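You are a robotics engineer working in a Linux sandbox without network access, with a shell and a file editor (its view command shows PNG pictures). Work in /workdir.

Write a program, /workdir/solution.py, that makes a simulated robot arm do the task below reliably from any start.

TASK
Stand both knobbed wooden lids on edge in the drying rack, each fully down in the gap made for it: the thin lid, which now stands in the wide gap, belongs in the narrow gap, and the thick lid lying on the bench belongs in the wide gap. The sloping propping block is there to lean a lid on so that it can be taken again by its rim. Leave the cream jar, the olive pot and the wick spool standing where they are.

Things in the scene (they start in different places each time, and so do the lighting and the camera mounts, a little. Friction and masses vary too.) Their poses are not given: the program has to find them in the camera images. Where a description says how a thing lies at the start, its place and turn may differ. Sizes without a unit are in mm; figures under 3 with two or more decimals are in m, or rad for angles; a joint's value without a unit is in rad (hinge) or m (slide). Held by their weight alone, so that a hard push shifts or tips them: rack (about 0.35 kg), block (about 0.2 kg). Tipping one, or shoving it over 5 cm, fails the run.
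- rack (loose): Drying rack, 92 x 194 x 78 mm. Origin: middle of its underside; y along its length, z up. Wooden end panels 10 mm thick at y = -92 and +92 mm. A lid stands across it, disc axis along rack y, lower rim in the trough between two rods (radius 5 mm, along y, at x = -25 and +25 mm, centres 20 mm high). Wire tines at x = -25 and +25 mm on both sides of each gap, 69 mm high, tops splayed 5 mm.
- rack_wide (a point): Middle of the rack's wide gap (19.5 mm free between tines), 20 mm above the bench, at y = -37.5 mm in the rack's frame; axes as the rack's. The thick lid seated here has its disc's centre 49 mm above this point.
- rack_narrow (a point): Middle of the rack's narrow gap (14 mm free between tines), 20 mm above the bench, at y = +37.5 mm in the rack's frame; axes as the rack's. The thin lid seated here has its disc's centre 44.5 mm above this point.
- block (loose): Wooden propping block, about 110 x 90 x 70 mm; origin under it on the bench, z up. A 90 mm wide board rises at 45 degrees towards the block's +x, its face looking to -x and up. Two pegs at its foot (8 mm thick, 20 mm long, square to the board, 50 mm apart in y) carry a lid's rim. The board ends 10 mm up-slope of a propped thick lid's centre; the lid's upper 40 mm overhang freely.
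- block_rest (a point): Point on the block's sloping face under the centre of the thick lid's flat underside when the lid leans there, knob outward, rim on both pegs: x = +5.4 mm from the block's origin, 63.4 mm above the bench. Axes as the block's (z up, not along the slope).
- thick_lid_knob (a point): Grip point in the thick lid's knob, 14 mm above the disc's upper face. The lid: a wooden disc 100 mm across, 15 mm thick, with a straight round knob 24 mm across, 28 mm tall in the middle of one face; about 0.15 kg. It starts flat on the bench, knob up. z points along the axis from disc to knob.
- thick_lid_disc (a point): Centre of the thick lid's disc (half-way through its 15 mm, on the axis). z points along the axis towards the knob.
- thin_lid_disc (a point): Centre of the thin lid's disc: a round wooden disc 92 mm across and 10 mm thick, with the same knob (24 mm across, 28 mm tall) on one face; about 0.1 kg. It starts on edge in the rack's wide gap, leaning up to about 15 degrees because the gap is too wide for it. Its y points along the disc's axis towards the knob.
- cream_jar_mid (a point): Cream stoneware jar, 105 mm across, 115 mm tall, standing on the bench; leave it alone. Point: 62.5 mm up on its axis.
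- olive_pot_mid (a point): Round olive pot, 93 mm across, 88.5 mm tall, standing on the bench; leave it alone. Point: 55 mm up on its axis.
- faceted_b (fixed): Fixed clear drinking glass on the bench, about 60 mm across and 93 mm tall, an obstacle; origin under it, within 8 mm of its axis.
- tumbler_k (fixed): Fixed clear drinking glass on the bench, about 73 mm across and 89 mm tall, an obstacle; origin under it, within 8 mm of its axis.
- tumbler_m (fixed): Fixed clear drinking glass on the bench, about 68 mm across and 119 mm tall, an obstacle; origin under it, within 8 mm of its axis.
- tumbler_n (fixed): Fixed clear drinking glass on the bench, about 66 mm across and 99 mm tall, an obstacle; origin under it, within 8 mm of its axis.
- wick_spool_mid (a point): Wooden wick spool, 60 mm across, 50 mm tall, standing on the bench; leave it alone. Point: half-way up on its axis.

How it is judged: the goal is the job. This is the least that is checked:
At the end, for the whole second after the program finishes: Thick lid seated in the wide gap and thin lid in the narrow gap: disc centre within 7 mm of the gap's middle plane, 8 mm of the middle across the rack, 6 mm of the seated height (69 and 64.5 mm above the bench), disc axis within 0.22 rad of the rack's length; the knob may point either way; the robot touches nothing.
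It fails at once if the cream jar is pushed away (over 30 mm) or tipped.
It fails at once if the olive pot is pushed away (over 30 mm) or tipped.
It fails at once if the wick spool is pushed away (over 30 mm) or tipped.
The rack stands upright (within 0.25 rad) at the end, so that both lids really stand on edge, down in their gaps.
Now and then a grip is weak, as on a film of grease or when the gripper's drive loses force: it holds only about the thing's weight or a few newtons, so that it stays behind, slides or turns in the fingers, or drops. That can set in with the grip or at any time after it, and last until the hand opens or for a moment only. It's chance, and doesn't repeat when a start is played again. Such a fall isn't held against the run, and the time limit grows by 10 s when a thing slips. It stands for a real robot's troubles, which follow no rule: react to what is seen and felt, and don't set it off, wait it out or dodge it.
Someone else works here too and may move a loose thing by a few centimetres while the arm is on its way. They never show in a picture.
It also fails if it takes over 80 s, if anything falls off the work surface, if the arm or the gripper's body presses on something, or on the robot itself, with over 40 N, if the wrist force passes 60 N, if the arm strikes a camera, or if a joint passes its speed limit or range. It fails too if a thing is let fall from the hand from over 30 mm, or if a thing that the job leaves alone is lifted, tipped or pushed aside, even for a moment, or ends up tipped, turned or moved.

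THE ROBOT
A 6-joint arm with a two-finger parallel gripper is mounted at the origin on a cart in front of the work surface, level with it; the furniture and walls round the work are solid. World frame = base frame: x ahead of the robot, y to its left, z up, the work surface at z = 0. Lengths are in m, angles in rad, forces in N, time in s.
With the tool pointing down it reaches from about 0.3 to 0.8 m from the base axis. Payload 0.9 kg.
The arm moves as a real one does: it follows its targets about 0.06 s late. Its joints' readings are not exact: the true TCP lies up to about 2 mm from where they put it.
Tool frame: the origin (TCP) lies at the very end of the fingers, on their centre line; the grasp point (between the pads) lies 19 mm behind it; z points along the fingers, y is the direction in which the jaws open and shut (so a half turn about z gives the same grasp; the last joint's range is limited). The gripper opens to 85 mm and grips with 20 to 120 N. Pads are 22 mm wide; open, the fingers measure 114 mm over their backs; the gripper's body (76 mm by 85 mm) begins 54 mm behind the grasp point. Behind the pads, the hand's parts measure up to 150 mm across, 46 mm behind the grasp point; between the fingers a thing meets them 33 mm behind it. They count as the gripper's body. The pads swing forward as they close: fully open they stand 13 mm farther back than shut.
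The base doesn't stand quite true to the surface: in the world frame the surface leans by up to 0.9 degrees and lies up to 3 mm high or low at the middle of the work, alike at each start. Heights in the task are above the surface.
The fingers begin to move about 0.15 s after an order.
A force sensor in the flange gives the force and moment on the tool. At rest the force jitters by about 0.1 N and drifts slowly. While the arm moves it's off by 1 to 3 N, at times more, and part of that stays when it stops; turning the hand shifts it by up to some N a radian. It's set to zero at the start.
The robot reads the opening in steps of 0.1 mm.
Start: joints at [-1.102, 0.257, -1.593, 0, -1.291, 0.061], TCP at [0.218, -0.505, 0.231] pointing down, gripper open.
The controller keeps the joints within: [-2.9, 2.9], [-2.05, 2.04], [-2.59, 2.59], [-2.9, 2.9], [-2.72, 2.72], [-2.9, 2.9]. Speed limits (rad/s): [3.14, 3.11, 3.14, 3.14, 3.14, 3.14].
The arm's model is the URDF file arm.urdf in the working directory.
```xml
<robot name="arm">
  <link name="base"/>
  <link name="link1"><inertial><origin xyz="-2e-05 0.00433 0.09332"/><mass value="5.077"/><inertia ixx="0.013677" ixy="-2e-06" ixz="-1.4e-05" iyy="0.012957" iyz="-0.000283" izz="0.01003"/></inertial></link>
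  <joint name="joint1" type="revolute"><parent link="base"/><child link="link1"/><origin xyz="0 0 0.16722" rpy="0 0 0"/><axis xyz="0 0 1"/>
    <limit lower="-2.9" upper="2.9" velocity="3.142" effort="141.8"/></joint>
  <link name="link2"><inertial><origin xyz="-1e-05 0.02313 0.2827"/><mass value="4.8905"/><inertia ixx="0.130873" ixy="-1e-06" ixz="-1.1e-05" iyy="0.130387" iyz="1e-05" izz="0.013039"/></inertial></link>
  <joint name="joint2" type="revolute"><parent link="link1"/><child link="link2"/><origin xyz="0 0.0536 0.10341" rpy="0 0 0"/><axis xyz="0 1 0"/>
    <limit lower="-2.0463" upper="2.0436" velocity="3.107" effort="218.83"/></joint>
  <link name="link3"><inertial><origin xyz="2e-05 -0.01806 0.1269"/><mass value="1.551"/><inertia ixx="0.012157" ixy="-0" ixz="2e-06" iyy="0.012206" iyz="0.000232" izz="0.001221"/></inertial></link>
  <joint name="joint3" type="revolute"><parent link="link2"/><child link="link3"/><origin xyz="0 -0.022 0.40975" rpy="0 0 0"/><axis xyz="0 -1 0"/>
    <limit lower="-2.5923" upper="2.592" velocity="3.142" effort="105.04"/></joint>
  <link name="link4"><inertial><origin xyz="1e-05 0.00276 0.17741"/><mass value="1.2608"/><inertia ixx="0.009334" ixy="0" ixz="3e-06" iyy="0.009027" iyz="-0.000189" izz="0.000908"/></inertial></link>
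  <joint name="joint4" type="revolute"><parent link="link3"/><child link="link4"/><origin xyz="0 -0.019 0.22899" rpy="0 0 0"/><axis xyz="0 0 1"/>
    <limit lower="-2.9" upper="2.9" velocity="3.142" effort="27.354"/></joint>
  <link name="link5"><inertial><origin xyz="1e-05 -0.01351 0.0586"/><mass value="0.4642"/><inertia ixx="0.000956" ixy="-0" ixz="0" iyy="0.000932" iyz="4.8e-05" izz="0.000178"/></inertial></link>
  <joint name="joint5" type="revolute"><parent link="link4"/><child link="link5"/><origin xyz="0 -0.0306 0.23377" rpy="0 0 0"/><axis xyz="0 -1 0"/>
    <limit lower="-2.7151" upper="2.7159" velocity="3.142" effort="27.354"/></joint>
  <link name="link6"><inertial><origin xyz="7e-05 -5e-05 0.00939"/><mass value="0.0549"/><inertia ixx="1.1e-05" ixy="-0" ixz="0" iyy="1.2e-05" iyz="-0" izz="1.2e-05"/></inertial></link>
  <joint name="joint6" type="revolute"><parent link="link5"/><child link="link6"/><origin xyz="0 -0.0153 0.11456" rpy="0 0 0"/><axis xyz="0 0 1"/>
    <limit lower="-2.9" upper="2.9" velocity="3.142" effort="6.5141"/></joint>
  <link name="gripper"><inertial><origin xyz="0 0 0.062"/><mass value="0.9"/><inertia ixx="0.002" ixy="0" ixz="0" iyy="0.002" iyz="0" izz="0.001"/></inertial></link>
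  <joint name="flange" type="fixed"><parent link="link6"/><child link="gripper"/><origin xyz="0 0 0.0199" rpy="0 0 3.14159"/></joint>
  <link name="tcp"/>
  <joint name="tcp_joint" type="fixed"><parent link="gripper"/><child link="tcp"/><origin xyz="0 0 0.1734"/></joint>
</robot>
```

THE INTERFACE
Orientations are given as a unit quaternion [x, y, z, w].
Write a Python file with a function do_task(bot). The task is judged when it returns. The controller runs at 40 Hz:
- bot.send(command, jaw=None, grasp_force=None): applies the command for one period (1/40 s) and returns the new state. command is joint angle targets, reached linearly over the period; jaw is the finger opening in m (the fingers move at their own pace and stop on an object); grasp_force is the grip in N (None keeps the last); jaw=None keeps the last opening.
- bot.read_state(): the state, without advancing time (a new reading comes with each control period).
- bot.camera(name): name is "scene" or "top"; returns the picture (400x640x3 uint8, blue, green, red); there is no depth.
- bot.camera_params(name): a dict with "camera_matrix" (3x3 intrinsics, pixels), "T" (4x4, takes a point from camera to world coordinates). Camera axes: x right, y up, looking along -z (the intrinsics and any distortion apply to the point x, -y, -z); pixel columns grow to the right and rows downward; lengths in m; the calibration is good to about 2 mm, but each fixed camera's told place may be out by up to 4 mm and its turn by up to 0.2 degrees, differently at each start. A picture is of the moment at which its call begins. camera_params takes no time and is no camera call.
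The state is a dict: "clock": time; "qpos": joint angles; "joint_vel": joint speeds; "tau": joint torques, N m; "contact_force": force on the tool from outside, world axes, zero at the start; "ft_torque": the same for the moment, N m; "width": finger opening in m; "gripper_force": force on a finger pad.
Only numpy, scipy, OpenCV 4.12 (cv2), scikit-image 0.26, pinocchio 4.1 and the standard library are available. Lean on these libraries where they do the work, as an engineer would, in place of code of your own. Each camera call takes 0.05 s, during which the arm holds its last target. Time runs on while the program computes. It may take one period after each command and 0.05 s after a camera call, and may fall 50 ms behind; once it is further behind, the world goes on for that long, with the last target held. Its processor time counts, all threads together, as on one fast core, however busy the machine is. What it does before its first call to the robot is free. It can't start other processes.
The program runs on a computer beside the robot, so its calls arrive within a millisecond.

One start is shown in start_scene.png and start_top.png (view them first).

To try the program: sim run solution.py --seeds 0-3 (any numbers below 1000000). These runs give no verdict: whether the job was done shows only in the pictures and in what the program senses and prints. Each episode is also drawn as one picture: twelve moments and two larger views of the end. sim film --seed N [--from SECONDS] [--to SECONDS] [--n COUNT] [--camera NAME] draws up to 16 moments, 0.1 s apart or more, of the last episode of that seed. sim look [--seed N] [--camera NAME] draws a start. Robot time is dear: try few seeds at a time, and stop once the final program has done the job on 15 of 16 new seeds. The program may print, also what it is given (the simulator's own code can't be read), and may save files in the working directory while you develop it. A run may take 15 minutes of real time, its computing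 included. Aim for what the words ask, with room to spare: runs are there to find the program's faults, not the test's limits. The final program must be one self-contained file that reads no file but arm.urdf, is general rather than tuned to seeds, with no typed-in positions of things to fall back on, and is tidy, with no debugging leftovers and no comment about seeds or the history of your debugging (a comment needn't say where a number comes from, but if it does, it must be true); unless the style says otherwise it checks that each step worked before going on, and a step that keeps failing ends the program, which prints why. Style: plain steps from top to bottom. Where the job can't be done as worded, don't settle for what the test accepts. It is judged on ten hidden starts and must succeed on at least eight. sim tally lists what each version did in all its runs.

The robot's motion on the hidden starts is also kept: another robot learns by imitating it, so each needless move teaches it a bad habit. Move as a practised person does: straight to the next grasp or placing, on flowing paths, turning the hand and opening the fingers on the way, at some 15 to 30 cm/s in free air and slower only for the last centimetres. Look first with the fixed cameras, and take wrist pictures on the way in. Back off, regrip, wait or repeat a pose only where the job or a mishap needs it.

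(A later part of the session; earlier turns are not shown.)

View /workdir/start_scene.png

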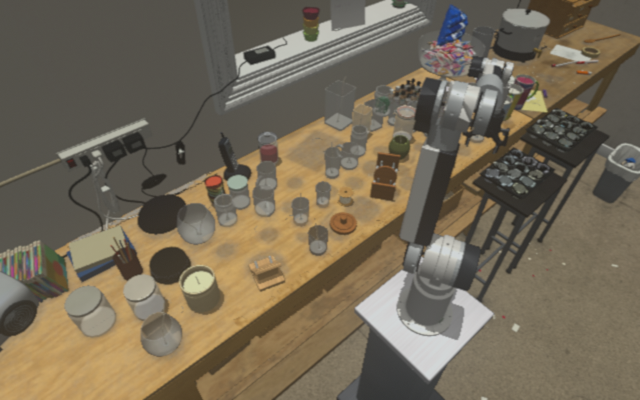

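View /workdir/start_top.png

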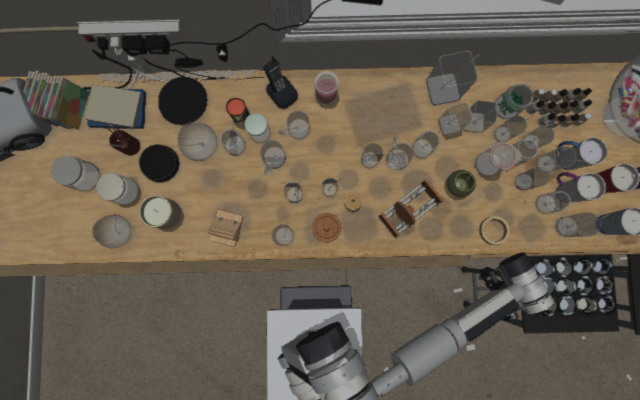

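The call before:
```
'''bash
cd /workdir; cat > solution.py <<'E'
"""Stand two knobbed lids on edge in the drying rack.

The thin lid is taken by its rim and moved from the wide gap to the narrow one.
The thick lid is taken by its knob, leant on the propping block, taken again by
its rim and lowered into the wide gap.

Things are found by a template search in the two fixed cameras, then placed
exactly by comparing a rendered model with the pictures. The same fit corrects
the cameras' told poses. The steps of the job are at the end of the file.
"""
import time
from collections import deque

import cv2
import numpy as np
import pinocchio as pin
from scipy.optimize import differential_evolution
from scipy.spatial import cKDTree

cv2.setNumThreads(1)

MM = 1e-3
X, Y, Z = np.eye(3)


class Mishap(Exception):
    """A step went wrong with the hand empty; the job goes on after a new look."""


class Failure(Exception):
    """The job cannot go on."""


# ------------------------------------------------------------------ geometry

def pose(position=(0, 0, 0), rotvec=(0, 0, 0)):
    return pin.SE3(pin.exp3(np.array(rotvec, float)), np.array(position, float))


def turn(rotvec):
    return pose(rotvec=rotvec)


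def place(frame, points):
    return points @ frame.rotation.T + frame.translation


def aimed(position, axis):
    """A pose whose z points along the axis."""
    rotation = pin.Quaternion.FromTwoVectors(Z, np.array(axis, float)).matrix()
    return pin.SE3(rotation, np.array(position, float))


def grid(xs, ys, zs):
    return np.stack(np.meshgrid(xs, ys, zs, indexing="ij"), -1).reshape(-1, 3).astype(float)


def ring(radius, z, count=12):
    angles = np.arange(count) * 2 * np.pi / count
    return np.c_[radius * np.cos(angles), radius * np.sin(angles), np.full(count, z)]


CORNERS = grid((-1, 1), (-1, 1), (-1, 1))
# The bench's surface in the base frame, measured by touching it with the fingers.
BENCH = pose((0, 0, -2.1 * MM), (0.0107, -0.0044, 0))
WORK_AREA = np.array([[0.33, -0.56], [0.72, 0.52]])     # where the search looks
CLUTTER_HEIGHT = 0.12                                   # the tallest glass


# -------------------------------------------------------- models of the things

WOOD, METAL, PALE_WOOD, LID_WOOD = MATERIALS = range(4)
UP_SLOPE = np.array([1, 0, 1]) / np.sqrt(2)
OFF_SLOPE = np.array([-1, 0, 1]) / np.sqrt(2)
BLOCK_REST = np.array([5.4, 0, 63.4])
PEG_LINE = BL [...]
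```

View /tmp/a.png

```text
0 0.94 [ 0.2 -2.3  3.6 -2.8 -0.6 -0.4 -0.8  2.9  7.8 -2.7 -3.3  1.1] [  3.3 -39.9  60.5] [ 0.01  0.95 -0.3 ] 33246
1 0.51 [ 1.4 -2.   7.4 -1.6 -1.8  0.2 -1.7  1.9  3.6 -1.4 -0.4 -0.3] [ -0.7 -29.5  62.2] [-0.    0.95 -0.3 ] 26817
2 0.49 [ 0.1  0.3  3.6 -0.5 -0.2 -0.3 -0.5  0.2  4.4 -2.5 -1.9  0.1] [ -0.1 -39.3  58.3] [ 0.06  0.99 -0.11] 31727
3 0.47 [ 2.6 -2.1  2.6 -1.8 -2.7  0.4 -3.   2.4  6.7 -1.4 -0.9 -0.8] [ -0.5 -26.7  65.2] [-0.    0.98 -0.19] 33766
4 0.49 [ 2.5 -1.7  6.5 -2.  -2.4  0.1 -2.9  1.8  7.3 -0.2 -1.  -0.6] [  1.5 -34.2  58.1] [ 0.01  0.96 -0.28] 33003
5 0.42 [ 1.4 -0.3  7.2 -1.4 -1.4 -0.2 -1.5  0.2  1.7 -0.9  0.4 -0.5] [  2.  -32.5  63.8] [ 0.02  0.99 -0.17] 31871
6 0.47 [ 1.2 -0.1  2.3 -0.2 -1.4 -0.  -1.   0.   1.  -0.5  0.1 -0.4] [ -0.2 -31.6  66.3] [-0.    0.98 -0.18] 32046
7 0.49 [ 1.2 -2.2  8.7 -1.6 -1.1 -0.6 -2.1  2.1 10.8 -0.5 -3.2  0.6] [  0.6 -38.5  61.6] [-0.    0.99 -0.16] 32831
8 0.45 [ 1.7 -1.   5.2 -1.6 -2.6  0.3 -2.   1.1  2.  -0.7  0.4 -0.8] [  2.1 -31.5  67.6] [-0.    0.98 -0.19] 31202
9 0.45 [-0.7 -0.5  9.9 -1.6 -0.8  0.2  0.4  0.6  3.9 -2.3 -1.9  0.2] [  1.1 -32.3  65.8] [-0.01  0.97 -0.23] 32650
10 0.48 [ 1.3 -1.3  2.8 -1.9 -1.4 -0.5 -1.7  1.4  5.6 -0.5 -0.8  0.3] [ -0.4 -32.6  59.3] [ 0.    0.95 -0.31] 29697
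11 0.48 [ 0.7 -0.7  4.1 -0.6 -1.   0.  -0.8  0.7  2.2 -0.7 -0.7 -0.1] [ -1.3 -32.2  60.9] [ 0.    0.99 -0.15] 31931
12 0.48 [ 1.6 -3.1  7.4 -1.9 -1.7 -0.1 -2.2  3.2  7.   0.6 -1.7  0.3] [  0.8 -34.7  58.4] [ 0.02  0.98 -0.21] 33108
13 0.47 [ 1.  -1.8  3.6 -1.8 -0.7 -0.2 -1.3  2.   5.8 -0.6 -1.5  0.4] [ -0.5 -32.8  59.8] [ 0.    0.99 -0.14] 32307
14 0.47 [ 1.2 -0.7  3.6 -1.1 -1.3  0.2 -1.3  0.6  2.  -1.2  0.1 -0.5] [  0.7 -29.7  66.2] [-0.01  0.99 -0.15] 30732
15 0.51 [ 2.2 -3.   2.5 -2.  -1.9 -1.  -3.   3.3 10.9 -0.1 -2.4  0.9] [  4.3 -35.6  63. ] [-0.    0.99 -0.17] 27910
```

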